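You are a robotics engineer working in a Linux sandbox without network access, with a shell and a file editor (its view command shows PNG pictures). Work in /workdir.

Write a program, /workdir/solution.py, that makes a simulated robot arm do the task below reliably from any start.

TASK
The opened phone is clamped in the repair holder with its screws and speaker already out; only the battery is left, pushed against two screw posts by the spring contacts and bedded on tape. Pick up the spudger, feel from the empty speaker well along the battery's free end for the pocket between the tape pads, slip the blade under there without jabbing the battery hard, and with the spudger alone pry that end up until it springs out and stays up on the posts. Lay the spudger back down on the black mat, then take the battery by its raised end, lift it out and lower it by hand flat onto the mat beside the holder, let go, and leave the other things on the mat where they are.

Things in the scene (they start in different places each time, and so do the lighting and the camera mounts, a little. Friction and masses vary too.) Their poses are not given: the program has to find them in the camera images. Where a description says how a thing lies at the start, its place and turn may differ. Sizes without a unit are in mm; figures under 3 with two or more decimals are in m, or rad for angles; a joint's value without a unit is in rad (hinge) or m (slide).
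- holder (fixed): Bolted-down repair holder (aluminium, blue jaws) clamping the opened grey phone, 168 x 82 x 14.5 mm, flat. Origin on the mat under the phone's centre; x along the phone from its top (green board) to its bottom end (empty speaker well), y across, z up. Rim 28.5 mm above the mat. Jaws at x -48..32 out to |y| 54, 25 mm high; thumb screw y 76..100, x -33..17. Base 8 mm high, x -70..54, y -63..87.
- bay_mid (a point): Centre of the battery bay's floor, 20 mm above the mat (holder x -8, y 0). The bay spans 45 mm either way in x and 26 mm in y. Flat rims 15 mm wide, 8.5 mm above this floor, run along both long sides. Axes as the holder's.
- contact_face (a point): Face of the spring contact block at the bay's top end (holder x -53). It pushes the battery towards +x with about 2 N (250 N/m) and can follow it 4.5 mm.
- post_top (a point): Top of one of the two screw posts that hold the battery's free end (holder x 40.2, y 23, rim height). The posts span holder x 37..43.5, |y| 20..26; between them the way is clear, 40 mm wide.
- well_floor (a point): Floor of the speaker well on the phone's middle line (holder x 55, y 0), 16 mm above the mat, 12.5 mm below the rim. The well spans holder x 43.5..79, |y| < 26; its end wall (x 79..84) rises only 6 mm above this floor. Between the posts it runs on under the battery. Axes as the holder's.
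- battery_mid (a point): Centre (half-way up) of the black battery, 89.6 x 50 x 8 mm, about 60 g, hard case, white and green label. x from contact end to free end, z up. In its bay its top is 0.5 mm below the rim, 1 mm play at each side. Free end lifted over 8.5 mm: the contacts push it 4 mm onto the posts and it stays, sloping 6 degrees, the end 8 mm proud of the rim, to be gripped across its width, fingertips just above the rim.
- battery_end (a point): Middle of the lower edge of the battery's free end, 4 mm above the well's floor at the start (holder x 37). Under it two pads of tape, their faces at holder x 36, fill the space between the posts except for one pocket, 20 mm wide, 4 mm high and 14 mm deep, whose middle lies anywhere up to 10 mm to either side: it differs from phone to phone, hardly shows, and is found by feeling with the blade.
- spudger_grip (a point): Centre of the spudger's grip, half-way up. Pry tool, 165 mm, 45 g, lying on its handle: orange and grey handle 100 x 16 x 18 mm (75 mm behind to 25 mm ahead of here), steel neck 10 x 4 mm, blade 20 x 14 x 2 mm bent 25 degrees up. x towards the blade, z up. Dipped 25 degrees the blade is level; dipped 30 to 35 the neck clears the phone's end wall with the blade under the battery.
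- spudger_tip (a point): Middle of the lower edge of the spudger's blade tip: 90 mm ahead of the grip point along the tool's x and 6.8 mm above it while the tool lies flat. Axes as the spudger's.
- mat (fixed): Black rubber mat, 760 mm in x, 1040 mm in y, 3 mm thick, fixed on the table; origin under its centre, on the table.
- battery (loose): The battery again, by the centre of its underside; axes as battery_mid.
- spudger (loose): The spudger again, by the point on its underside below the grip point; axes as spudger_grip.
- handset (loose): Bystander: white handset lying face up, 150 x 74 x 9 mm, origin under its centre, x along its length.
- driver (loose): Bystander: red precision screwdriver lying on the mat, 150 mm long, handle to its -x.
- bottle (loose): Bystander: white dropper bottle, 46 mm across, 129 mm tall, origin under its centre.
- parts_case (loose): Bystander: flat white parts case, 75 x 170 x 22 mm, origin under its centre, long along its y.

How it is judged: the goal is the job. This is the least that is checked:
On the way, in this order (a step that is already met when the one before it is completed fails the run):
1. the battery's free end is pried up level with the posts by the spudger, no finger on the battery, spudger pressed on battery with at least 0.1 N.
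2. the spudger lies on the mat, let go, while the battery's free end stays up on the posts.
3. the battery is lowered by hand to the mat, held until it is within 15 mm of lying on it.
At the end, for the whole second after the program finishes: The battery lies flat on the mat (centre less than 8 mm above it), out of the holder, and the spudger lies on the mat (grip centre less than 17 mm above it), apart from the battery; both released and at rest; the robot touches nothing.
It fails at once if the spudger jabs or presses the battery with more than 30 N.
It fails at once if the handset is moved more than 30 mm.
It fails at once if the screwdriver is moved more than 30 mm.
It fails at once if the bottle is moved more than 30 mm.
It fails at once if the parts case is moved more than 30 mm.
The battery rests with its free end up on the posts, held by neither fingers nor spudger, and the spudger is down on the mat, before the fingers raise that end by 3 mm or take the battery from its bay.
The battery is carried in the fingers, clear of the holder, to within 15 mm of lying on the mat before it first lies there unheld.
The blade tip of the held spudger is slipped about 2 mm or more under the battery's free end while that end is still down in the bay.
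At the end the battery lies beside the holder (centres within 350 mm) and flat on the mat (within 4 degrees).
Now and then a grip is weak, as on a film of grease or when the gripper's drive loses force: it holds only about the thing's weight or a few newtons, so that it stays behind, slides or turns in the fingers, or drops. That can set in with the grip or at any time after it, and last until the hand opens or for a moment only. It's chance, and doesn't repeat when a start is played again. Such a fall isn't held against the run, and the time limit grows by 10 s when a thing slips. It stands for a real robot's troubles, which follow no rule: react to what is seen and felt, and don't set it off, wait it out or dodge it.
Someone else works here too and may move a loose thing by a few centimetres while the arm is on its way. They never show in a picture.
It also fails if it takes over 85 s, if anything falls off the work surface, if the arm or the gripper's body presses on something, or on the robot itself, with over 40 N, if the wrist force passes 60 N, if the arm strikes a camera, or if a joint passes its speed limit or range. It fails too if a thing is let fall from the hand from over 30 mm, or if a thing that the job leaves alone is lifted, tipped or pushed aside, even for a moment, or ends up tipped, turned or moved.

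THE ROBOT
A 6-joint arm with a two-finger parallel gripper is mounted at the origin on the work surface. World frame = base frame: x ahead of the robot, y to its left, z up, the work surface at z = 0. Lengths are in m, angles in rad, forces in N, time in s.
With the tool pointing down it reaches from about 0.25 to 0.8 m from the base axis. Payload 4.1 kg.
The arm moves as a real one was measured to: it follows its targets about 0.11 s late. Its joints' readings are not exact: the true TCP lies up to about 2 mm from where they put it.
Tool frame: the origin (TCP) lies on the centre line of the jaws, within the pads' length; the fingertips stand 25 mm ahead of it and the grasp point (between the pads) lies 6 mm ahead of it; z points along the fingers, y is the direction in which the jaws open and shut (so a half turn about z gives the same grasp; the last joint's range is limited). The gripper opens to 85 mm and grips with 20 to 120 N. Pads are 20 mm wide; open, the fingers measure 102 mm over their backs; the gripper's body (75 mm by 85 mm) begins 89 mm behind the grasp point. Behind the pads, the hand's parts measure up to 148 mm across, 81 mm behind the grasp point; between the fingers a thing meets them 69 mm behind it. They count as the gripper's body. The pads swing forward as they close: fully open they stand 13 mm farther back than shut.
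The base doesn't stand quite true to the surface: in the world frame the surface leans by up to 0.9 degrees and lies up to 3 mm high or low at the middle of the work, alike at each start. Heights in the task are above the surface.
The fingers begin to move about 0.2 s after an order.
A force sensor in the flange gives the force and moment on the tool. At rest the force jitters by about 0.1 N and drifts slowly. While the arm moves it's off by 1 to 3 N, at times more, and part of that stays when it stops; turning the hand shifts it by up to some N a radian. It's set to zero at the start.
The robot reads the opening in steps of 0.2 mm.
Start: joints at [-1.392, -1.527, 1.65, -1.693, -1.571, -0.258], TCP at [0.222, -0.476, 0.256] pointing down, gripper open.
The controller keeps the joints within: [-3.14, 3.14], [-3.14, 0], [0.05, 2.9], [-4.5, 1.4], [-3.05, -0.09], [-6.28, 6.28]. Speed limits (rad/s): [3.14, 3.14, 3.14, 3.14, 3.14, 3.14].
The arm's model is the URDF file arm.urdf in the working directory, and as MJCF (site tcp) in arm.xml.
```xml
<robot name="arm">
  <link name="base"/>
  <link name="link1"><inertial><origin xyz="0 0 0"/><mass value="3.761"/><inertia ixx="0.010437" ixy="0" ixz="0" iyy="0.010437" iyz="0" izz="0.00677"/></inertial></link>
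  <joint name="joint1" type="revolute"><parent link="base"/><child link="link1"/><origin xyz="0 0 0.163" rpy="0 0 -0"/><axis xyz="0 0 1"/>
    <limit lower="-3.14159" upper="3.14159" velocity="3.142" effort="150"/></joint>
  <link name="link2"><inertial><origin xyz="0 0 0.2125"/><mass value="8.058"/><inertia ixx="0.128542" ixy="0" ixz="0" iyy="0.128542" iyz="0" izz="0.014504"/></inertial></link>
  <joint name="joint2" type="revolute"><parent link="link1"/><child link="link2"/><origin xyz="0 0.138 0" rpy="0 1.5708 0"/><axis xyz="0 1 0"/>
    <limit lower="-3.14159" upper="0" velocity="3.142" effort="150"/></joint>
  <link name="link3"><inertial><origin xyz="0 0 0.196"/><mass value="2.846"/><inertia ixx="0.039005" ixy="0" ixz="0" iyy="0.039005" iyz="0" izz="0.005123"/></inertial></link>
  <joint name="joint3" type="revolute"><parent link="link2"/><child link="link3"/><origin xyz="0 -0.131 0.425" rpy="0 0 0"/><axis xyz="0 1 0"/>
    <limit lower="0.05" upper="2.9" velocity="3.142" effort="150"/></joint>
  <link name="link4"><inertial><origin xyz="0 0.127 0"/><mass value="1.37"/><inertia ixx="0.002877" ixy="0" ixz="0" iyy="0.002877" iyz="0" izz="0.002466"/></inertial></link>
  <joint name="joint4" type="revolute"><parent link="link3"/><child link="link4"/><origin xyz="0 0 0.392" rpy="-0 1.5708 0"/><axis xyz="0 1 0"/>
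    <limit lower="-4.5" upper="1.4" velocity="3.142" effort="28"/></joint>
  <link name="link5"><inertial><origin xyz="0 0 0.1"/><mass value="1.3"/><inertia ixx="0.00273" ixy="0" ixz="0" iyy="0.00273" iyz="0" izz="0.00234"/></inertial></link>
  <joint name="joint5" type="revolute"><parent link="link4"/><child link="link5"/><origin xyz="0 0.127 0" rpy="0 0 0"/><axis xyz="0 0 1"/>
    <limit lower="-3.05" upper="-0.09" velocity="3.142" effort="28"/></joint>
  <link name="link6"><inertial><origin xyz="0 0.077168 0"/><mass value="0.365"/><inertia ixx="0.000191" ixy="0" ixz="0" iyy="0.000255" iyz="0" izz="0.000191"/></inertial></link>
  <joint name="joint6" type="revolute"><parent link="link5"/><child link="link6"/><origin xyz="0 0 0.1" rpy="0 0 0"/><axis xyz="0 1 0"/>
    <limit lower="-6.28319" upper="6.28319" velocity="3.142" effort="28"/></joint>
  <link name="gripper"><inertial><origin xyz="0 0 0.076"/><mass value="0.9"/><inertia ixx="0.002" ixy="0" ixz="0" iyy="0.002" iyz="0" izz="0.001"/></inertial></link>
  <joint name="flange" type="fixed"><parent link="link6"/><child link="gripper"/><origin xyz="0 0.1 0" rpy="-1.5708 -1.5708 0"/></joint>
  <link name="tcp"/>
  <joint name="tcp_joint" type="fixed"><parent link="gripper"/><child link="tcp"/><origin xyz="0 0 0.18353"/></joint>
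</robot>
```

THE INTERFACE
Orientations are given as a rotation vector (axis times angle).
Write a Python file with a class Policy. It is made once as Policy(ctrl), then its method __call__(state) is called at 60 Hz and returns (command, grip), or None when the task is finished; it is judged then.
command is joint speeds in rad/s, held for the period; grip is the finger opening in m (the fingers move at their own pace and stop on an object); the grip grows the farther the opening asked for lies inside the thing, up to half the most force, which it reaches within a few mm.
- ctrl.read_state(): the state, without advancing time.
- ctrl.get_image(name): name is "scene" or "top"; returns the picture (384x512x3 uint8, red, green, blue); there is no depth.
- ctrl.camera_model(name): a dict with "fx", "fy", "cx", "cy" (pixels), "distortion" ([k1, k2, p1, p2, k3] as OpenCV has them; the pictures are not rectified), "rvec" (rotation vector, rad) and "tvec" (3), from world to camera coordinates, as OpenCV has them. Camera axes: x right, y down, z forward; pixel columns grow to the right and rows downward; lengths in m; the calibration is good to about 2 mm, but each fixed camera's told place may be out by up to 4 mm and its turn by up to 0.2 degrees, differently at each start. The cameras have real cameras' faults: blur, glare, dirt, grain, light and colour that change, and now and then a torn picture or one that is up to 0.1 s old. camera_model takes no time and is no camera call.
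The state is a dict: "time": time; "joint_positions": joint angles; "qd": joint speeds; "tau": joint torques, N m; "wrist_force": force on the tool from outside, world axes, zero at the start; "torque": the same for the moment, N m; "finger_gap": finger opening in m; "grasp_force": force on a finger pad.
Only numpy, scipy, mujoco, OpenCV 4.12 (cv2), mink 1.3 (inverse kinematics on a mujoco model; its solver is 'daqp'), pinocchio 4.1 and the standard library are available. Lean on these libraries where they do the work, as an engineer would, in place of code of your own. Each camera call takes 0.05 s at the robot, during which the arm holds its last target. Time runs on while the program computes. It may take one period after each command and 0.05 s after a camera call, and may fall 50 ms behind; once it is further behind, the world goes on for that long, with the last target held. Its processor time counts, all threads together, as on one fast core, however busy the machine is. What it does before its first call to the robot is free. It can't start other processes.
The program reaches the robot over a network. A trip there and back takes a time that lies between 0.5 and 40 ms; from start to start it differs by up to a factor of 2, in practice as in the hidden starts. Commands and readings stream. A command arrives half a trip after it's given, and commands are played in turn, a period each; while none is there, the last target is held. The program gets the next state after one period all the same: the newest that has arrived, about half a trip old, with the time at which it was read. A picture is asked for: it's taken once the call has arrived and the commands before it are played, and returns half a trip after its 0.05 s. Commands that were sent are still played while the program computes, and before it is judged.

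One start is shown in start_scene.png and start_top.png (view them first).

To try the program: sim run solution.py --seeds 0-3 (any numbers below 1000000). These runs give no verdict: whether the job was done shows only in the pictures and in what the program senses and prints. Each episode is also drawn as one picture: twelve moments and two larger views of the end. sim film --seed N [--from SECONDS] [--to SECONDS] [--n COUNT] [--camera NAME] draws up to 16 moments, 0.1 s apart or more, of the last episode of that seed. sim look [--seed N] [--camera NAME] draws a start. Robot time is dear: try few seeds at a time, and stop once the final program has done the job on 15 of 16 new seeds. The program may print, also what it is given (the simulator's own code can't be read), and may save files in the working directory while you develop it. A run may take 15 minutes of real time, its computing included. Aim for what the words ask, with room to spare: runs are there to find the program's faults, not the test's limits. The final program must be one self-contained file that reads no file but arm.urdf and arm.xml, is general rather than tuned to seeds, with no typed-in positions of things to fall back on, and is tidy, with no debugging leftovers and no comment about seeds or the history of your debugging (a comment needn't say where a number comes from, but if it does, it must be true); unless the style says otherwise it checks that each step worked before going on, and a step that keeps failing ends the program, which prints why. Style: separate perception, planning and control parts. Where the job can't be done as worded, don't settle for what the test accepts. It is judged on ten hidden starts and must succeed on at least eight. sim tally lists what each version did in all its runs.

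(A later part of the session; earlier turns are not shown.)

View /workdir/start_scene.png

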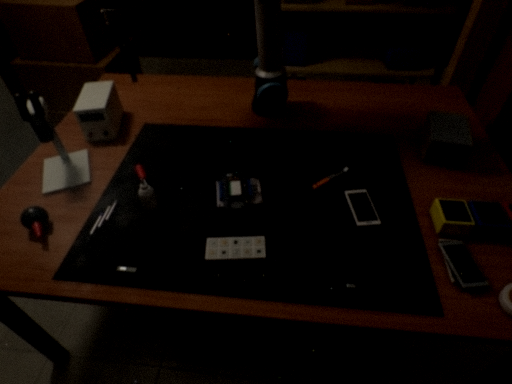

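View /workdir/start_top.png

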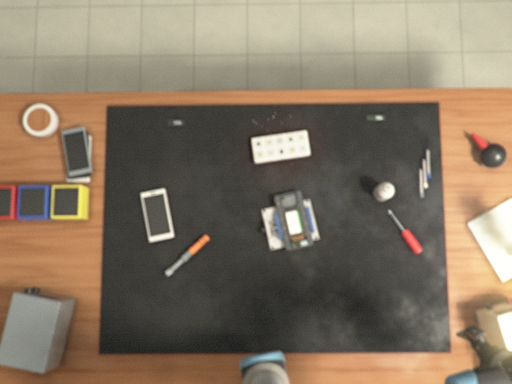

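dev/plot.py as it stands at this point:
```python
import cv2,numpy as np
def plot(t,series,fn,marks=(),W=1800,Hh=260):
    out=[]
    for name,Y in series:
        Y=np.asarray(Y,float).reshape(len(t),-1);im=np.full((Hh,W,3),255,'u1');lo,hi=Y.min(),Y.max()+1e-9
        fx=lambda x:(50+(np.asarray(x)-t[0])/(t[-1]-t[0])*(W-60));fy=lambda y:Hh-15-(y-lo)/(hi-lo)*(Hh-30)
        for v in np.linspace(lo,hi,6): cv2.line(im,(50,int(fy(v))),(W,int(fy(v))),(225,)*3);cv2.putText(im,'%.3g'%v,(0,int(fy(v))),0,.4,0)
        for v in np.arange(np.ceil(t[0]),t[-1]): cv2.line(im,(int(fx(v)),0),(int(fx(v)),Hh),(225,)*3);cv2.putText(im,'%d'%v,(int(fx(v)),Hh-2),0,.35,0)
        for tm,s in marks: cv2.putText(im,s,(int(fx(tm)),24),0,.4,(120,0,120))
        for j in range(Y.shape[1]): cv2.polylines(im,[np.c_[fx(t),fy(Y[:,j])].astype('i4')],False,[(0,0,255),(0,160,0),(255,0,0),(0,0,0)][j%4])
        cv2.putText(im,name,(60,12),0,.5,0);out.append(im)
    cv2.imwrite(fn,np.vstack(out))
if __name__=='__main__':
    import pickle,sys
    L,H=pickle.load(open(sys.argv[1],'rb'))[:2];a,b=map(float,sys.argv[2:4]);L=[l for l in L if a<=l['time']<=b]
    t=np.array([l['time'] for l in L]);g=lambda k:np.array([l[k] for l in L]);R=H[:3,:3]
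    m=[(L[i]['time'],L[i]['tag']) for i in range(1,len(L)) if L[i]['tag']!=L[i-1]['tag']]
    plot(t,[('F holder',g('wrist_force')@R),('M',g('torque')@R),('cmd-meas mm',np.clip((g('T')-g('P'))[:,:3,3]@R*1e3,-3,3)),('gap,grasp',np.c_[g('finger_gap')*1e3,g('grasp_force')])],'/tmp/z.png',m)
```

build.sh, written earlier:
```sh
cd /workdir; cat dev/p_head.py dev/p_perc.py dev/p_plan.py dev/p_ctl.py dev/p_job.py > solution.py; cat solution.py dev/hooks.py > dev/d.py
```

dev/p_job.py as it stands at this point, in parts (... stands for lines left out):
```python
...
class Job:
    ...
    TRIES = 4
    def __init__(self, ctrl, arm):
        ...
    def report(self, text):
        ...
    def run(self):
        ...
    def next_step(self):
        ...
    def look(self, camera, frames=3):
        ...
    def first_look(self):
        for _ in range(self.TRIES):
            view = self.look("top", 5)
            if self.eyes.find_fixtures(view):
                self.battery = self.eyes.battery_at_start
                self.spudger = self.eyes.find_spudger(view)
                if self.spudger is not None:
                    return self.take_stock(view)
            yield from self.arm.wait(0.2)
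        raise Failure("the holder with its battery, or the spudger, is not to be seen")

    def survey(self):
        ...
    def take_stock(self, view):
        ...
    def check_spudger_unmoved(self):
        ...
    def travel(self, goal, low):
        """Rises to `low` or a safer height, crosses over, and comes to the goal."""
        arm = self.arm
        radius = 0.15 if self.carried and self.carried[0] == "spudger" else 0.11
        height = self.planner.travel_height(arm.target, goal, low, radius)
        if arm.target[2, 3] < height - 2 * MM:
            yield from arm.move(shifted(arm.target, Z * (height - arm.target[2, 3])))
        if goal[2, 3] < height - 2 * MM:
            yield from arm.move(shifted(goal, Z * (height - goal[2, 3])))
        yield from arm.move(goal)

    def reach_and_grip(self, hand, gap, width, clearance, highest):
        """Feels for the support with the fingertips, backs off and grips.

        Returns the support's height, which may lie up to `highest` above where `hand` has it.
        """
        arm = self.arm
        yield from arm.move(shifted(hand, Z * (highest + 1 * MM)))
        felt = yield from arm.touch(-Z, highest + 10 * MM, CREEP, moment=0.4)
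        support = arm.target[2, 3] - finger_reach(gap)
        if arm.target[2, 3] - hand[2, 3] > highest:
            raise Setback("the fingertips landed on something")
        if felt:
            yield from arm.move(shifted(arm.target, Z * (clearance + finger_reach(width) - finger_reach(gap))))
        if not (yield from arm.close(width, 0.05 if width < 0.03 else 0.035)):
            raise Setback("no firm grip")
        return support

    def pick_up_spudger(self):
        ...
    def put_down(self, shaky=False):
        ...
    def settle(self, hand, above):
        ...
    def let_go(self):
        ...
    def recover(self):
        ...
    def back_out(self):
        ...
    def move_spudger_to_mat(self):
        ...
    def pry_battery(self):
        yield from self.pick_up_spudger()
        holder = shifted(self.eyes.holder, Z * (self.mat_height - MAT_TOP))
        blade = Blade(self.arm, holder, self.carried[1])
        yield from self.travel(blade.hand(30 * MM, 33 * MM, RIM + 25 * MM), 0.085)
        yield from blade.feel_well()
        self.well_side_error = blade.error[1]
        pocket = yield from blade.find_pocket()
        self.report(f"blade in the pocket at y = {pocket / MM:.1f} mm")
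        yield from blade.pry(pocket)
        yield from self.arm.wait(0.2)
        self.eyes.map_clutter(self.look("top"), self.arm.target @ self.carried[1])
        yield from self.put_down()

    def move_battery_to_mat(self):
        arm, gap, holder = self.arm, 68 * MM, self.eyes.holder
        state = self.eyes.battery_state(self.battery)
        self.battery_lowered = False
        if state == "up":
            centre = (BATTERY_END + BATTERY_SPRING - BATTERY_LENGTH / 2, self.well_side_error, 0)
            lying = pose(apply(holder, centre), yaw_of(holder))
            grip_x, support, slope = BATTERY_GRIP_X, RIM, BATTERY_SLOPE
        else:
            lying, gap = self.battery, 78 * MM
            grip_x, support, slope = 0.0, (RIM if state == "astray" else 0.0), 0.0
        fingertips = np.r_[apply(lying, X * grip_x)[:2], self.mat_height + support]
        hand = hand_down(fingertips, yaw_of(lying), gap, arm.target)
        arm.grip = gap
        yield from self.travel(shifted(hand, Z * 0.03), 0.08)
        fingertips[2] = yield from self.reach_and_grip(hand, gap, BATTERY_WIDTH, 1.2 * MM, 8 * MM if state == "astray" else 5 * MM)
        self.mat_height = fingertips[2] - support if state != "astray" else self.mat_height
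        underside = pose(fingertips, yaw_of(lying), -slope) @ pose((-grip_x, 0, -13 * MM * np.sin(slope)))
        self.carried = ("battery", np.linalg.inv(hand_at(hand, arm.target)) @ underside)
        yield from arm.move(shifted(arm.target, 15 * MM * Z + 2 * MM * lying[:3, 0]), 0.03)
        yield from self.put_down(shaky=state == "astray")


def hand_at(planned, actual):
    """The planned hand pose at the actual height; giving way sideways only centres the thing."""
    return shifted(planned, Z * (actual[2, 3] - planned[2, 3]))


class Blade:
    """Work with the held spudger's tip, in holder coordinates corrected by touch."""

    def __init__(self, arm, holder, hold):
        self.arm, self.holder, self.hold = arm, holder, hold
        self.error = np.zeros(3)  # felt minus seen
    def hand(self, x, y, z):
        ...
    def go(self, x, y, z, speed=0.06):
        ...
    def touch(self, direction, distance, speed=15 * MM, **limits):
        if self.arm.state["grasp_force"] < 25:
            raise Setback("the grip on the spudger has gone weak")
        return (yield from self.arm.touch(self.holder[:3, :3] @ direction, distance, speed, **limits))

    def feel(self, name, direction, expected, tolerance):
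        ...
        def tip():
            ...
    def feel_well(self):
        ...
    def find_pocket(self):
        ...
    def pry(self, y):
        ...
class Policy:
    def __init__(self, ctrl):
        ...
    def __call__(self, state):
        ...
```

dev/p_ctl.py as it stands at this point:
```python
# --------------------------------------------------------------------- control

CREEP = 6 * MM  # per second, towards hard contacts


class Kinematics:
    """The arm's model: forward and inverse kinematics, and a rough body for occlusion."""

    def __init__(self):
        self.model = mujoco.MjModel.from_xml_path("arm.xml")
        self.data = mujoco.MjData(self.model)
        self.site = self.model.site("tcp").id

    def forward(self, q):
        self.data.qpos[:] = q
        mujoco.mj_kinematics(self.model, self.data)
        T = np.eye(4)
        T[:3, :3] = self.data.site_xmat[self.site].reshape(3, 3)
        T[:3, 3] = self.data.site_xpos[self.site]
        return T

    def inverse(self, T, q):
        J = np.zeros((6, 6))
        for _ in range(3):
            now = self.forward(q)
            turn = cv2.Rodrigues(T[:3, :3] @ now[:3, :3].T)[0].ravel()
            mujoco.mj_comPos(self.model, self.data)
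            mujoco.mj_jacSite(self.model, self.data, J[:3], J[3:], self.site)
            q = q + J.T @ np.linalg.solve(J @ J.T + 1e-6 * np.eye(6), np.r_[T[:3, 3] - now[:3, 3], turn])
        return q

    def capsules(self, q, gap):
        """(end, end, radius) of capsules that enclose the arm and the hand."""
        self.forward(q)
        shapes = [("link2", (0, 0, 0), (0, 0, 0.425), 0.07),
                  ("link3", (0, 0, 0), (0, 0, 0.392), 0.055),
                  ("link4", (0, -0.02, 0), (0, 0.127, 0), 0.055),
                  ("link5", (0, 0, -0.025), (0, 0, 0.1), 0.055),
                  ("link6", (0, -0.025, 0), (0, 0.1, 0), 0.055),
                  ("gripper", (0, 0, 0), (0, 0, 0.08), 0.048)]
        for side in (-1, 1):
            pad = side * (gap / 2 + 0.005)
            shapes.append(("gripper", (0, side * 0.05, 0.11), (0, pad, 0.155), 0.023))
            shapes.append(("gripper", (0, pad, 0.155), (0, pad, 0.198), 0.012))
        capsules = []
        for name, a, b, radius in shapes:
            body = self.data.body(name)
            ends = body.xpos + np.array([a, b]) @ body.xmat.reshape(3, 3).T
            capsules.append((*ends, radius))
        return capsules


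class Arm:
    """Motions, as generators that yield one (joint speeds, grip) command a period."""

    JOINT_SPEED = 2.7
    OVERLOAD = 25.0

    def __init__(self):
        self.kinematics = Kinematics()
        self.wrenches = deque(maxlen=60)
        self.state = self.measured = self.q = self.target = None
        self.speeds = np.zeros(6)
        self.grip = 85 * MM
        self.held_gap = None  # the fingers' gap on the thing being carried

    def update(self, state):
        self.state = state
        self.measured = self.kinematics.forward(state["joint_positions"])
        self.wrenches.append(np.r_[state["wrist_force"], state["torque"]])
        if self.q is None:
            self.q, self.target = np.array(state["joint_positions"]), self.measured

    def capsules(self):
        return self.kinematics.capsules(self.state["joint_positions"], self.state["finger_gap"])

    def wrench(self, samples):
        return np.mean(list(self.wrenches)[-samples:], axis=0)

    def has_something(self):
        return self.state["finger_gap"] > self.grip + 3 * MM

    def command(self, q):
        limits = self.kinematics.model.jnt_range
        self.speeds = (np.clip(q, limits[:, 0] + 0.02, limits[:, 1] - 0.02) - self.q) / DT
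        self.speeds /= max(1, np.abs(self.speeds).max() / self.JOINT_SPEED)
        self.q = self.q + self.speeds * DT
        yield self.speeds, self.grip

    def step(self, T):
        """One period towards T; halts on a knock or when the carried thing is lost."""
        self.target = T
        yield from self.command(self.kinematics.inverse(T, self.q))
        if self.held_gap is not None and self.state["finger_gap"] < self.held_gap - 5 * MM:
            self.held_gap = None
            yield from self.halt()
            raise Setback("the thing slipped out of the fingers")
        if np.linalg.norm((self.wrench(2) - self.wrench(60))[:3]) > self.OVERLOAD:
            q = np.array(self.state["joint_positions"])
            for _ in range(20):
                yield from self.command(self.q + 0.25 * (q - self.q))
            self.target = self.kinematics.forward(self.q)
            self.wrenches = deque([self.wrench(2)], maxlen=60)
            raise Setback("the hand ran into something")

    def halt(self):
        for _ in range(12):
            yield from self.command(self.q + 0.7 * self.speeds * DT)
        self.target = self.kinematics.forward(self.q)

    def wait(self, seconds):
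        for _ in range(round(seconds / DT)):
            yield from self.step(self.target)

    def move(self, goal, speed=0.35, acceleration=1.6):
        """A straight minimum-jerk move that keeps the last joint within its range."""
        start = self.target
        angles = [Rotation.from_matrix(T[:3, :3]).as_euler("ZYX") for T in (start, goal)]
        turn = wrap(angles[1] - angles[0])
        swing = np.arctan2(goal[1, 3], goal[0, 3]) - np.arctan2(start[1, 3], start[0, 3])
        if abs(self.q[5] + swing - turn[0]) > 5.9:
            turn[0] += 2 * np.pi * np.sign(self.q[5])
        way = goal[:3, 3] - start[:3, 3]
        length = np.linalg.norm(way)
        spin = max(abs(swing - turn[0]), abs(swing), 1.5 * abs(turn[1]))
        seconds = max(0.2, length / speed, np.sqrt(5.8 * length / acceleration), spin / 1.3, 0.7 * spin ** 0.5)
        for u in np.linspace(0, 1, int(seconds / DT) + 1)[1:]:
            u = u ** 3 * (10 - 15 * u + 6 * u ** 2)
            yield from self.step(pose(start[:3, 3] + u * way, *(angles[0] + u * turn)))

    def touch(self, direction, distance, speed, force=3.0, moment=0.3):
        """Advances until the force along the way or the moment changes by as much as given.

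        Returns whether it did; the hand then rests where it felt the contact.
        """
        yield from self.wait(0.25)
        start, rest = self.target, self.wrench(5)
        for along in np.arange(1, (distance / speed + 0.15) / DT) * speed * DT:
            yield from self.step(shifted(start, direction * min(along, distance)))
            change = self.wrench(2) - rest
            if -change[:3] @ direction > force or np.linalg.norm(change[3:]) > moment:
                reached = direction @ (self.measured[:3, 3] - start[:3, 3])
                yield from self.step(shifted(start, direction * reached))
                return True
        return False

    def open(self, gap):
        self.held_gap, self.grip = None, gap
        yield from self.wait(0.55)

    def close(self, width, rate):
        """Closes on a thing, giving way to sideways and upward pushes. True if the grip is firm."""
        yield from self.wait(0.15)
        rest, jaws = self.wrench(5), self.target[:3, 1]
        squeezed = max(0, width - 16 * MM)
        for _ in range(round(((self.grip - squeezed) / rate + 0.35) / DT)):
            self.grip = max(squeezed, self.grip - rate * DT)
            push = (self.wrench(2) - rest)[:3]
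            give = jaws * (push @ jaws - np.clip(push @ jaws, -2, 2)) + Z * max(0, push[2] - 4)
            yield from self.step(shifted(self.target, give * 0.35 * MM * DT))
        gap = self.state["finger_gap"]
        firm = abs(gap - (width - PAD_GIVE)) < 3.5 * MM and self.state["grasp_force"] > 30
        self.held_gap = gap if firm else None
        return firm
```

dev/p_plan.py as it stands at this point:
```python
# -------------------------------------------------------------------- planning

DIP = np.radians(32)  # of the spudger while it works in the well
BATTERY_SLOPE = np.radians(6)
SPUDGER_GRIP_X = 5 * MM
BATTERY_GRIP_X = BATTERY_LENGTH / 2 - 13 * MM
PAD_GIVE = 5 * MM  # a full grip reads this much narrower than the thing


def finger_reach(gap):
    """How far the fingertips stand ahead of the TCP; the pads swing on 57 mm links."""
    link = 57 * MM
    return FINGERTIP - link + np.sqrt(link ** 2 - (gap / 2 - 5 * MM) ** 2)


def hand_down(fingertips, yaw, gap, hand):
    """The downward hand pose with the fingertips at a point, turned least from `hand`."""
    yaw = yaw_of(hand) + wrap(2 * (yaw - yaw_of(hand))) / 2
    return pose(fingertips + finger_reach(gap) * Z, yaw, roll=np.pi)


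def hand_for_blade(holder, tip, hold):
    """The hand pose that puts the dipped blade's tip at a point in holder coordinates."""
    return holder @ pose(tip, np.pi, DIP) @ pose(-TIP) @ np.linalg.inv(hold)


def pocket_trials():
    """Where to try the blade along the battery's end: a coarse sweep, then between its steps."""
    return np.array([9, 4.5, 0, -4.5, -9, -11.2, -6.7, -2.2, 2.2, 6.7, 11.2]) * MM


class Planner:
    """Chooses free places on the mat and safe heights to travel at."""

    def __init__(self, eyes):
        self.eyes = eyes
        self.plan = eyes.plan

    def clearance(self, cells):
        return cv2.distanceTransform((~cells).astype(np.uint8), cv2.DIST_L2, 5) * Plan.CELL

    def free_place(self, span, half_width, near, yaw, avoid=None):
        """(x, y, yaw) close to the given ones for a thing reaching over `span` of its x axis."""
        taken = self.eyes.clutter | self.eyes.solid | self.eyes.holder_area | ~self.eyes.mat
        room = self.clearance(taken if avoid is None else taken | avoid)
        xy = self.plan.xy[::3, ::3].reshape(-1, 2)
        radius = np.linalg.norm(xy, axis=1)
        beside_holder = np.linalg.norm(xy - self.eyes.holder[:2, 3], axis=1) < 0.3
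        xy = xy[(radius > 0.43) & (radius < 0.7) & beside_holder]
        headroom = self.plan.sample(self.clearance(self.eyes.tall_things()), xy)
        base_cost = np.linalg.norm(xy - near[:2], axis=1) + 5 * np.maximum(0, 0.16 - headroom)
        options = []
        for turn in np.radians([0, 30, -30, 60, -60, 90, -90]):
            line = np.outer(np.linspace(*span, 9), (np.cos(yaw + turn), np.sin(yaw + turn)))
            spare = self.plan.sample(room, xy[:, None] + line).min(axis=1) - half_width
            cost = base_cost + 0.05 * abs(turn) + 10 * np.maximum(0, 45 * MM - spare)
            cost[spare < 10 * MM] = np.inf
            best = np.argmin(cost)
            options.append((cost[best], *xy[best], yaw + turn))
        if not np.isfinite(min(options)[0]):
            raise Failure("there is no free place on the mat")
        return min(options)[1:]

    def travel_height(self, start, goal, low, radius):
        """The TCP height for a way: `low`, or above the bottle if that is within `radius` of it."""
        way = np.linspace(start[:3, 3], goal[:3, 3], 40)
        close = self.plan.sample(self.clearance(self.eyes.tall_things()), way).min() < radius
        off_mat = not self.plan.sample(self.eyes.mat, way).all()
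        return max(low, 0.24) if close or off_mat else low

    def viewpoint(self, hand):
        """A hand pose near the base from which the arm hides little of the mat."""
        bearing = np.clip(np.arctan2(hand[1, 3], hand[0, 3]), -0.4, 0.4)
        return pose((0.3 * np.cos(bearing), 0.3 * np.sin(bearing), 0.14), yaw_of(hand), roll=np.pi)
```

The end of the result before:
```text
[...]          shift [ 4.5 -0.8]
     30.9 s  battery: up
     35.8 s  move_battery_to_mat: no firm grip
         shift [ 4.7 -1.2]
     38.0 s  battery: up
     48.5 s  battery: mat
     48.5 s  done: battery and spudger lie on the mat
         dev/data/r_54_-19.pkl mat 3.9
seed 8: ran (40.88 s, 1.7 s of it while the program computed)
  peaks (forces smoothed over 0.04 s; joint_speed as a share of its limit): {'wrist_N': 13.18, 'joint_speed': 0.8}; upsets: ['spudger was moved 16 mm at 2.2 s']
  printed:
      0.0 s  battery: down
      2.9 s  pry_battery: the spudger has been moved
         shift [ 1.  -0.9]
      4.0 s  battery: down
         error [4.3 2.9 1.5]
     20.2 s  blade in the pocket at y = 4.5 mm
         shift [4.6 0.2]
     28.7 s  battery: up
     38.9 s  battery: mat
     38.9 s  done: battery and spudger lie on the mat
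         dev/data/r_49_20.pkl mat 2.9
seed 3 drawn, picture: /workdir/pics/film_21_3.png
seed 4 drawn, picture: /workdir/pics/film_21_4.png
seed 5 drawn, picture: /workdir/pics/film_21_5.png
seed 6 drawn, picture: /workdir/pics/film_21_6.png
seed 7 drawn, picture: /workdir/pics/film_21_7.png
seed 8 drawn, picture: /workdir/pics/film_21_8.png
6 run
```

```bash
cd /workdir; python dev/plot.py dev/data/r_54_-19.pkl 14 48; cp /tmp/z.png /tmp/z1.png;python dev/plot.py dev/data/r_43_-23.pkl 4 16
```

View /tmp/z1.png

View /tmp/z.png

View /workdir/pics/film_21_7.png

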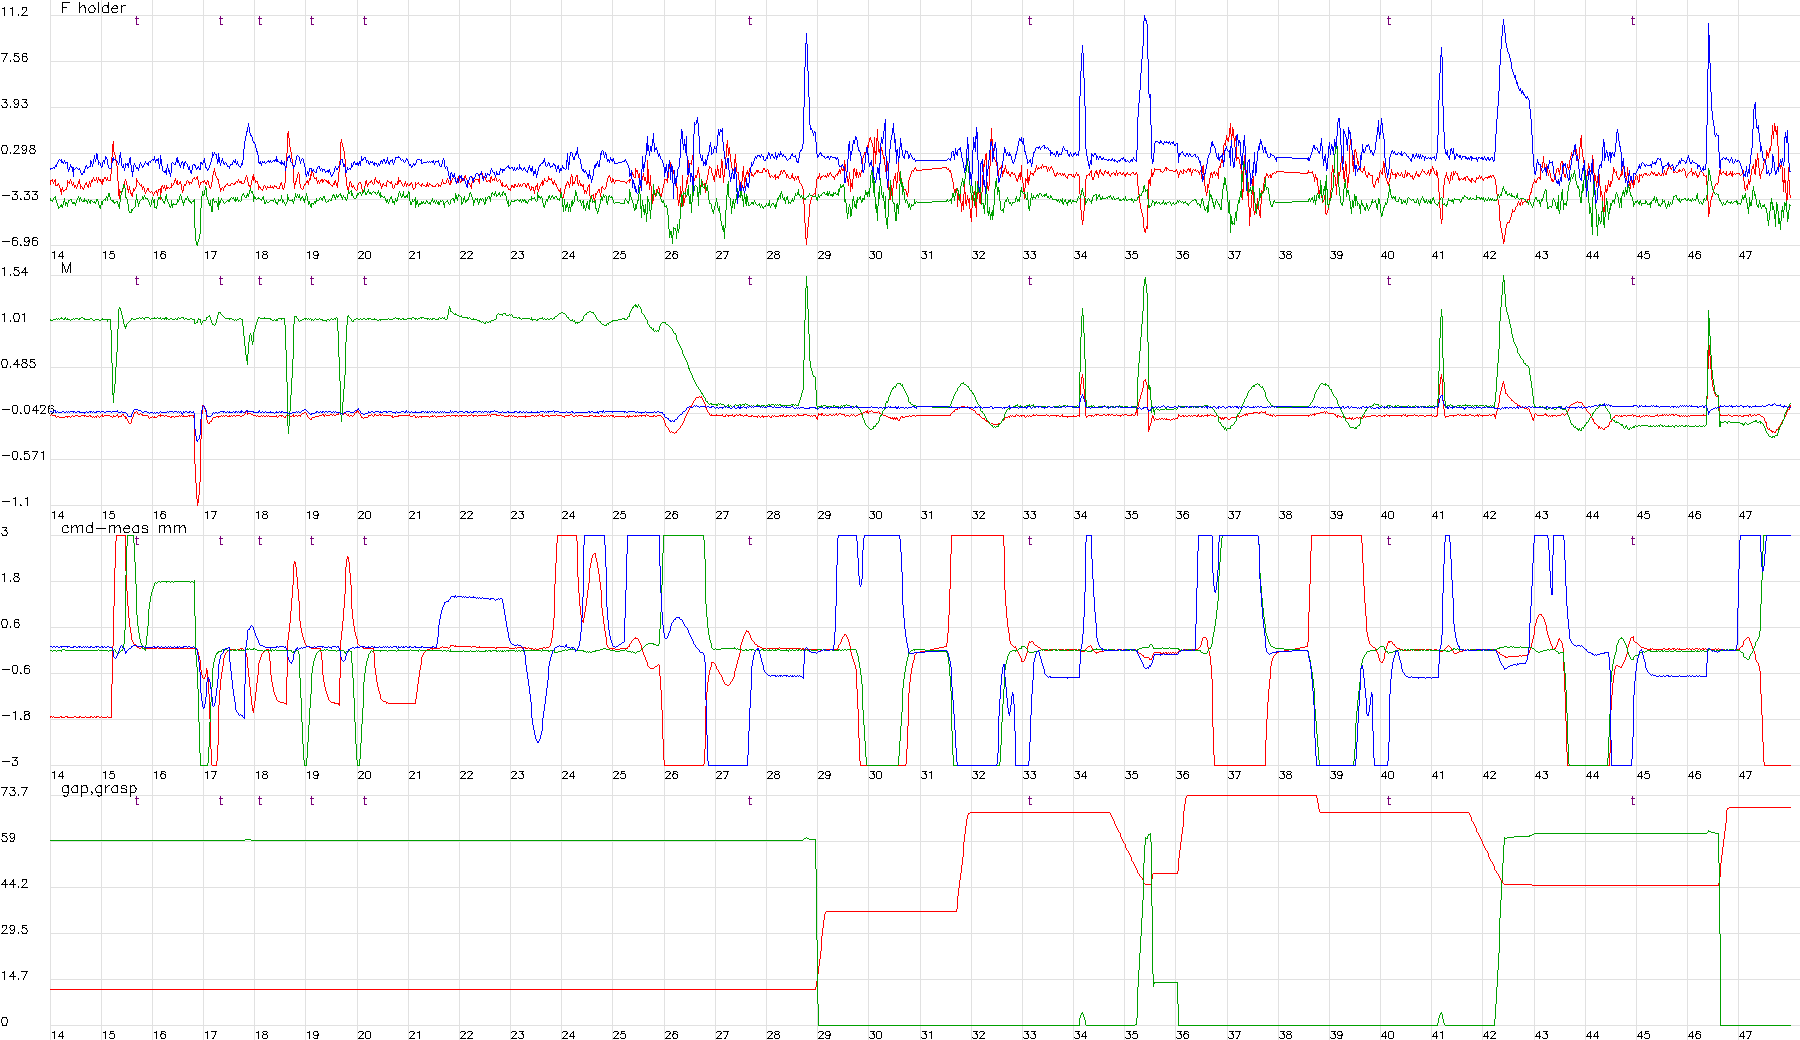

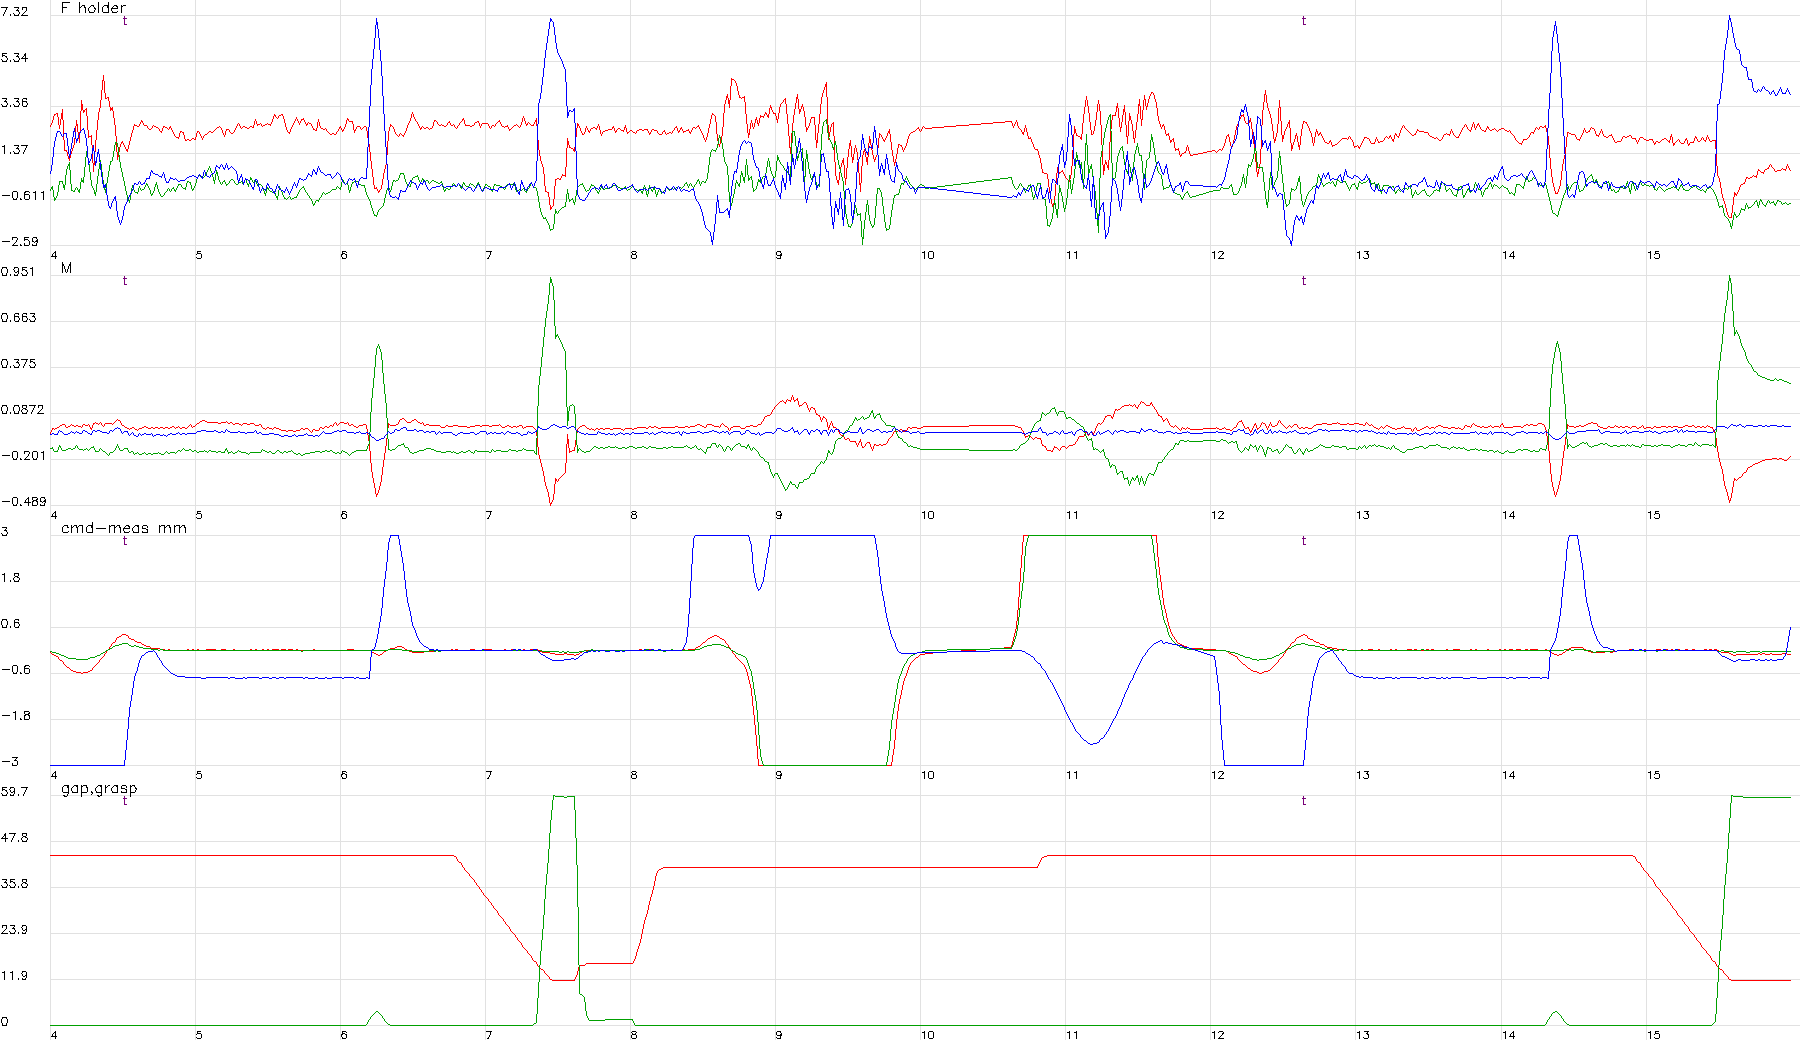

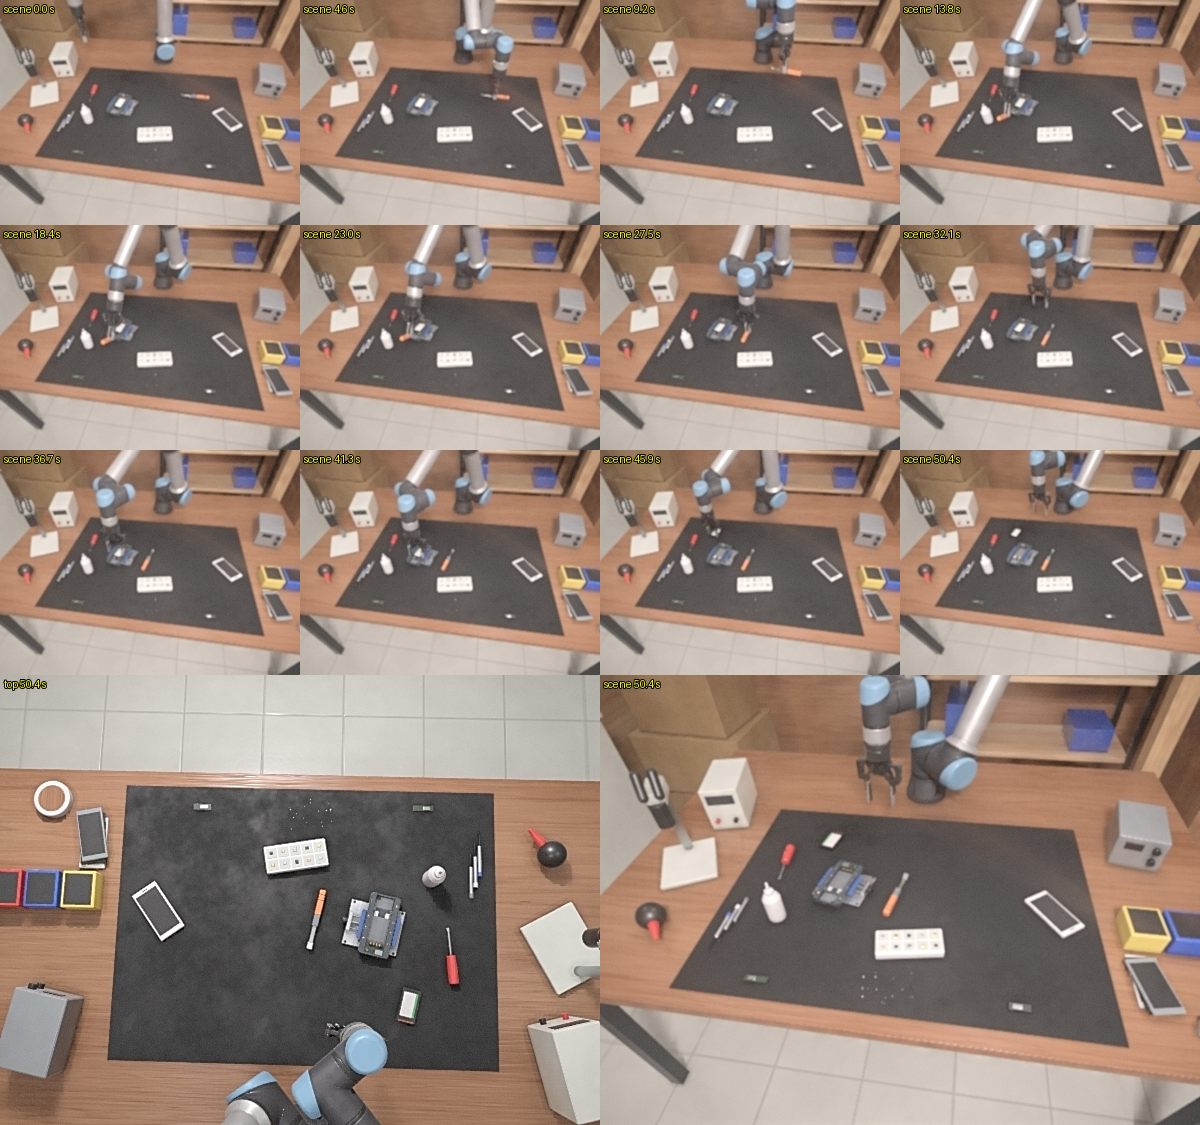

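```bash
cd /workdir; cat > dev/sub.py <<'E'
def sub(f,*pairs):
    s=open(f).read()
    for a,b in pairs:
        assert a in s,a
        s=s.replace(a,b)
    open(f,'w').write(s)
E
cd dev; python - <<'E'
from sub import sub
sub('p_job.py',
("""        if not (yield from arm.close(width, 0.1 if width < 0.03 else 0.04)):""","") if 0 else ("""        if not (yield from arm.close(width, 0.05 if width < 0.03 else 0.035)):
            raise Setback("no firm grip")
        return support
""","""        for _ in range(2):
            if (yield from arm.close(width, 0.05 if width < 0.03 else 0.035)):
                return support
            if not arm.has_something():
                break
            self.report("the grip is not firm; gripping again")
            yield from arm.open(width + 10 * MM)
        raise Setback("no firm grip")
"""),
("radius = 0.15 if self.carried and self.carried[0] == \"spudger\" else 0.11","radius = 0.115 if self.carried and self.carried[0] == \"spudger\" else 0.1"),
("""        fingertips[2] = yield from self.reach_and_grip(hand, gap, BATTERY_WIDTH, 1.2 * MM, 8 * MM if state == "astray" else 5 * MM)
        self.mat_height = fingertips[2] - support if state != "astray" else self.mat_height
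        underside = pose(fingertips, yaw_of(lying), -slope) @ pose((-grip_x, 0, -13 * MM * np.sin(slope)))
        self.carried = ("battery", np.linalg.inv(hand_at(hand, arm.target)) @ underside)
""","""        highest = 9 * MM if state == "astray" else 6 * MM
        felt = yield from self.reach_and_grip(hand, gap, BATTERY_WIDTH, 1.2 * MM, highest)
        if state != "astray":
            self.mat_height = felt - support
        gripped = pose((*arm.target[:2, 3], felt - BATTERY_GRIP_INSET * np.sin(slope)), yaw_of(lying), -slope)
        self.carried = ("battery", np.linalg.inv(arm.target) @ gripped @ pose(-grip_x * X))
"""),
('''def hand_at(planned, actual):
    """The planned hand pose at the actual height; giving way sideways only centres the thing."""
    return shifted(planned, Z * (actual[2, 3] - planned[2, 3]))


''',''),
("grip_x, support, slope = BATTERY_GRIP_X, RIM","grip_x, support, slope = BATTERY_LENGTH / 2 - BATTERY_GRIP_INSET, RIM"),
("""        if self.arm.state["grasp_force"] < 25:
            raise Setback("the grip on the spudger has gone weak")
""",""),
("""        blade = Blade(self.arm, holder, self.carried[1])
""","""        blade = Blade(self.arm, holder, self.carried[1])
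        self.arm.needs_firm_grip = True
"""),
("""        yield from self.arm.wait(0.2)
        self.eyes.map_clutter""","""        self.arm.needs_firm_grip = False
        yield from self.arm.wait(0.2)
        self.eyes.map_clutter"""),
("""        arm = self.arm
        for _ in range(self.TRIES):
            try:""","""        arm = self.arm
        arm.needs_firm_grip = False
        for _ in range(self.TRIES):
            try:"""),
)
sub('p_ctl.py',("""being carried
""","""being carried
        self.needs_firm_grip = False
"""),
("""        if np.linalg.norm((self""","""        if self.needs_firm_grip and self.state["grasp_force"] < self.FIRM:
            yield from self.halt()
            raise Setback("the grip has gone weak")
        if np.linalg.norm((self"""),
("""["grasp_force"] > 30""","""["grasp_force"] > self.FIRM"""),
("    OVERLOAD = 25.0\n","    OVERLOAD = 25.0\n    FIRM = 30.0\n"),
("when the carried thing is lost","when the hold on the carried thing fails"))
sub('p_plan.py',("BATTERY_GRIP_X = BATTERY_LENGTH / 2 - 13 * MM","BATTERY_GRIP_INSET = 13 * MM  # from the raised end"),
("""        radius = np.linalg.norm(xy, axis=1)
""","""        in_reach_and_sight = (xy[:, 0] > 0.41) & (np.linalg.norm(xy, axis=1) < 0.7)
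"""),("(radius > 0.43) & (radius < 0.7)","in_reach_and_sight"))
E
cd ..; sh dev/build.sh; mkdir -p dev/looks; for s in $(seq 100 159); do f=$(sim look --seed $s --camera top | awk '{print $2}'); mv $f dev/looks/$s.png; done
cat > dev/t6.py <<'E'
exec(open('dev/t4.py').read().split('out=[]')[0])
d=pickle.load(open('dev/data/cap3.pkl','rb'));out=[]
for k in range(100,160):
    d['top']['ims']=[cv2.imread(f'dev/looks/{k}.png')[...,::-1]];P=Perception(C(d))
    v=P.look('top',[]);ok=P.find_fixtures(v);im=P.plan.flatten(v.image)
    S=P.find_spudger(v) if ok else None
    if S is None: print(k,ok,P.holder is not None,'FAIL')
    else:
        P.map_clutter(v,S);im[~P.mat]*=.5;im[P.clutter]=(0,0,255);im[P.tall_things()]=(255,0,255)
        B=P.battery_at_start;xs=range(-24,28,8);w,st,c=v.colour(B,xs,(-5,3,11),8),v.colour(B,xs,(-20,-18),8),v.colour(B,xs,(27,),8)
        g=st[1]-st[[0,2]].mean()-(w[1]-w[[0,2]].mean());o=(np.linalg.inv(P.holder)@B)[:2,3]*1e3
        if g<18 or w.mean()-c.mean()<60 or abs(o[0]+7)>1 or abs(o[1])>2.5: print(k,g,w.mean()-c.mean(),o)
        for T in(S,P.holder):
            a,b=[tuple(((apply(T,p)[:2]-Plan.ORIGIN)/Plan.CELL)[::-1].astype(int).tolist()) for p in([0,0,0],[.1,0,0])];cv2.line(im,a,b,(0,255,0))
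    out.append(im[55:255,40:310])
cv2.imwrite('/tmp/z.png',np.vstack([np.hstack(out[r*6:r*6+6]) for r in range(10)])[...,::-1].astype('u1'))
E
OPENBLAS_NUM_THREADS=1 python dev/t6.py
```

View /tmp/z.png

```text
116 14.048584 63.472 [-7.3257  1.206 ]
123 11.299561 83.3545 [-7.3764 -1.1338]
125 14.525391 130.71518 [-7.316  0.216]
129 16.429688 125.68783 [-7.2586 -0.304 ]
```

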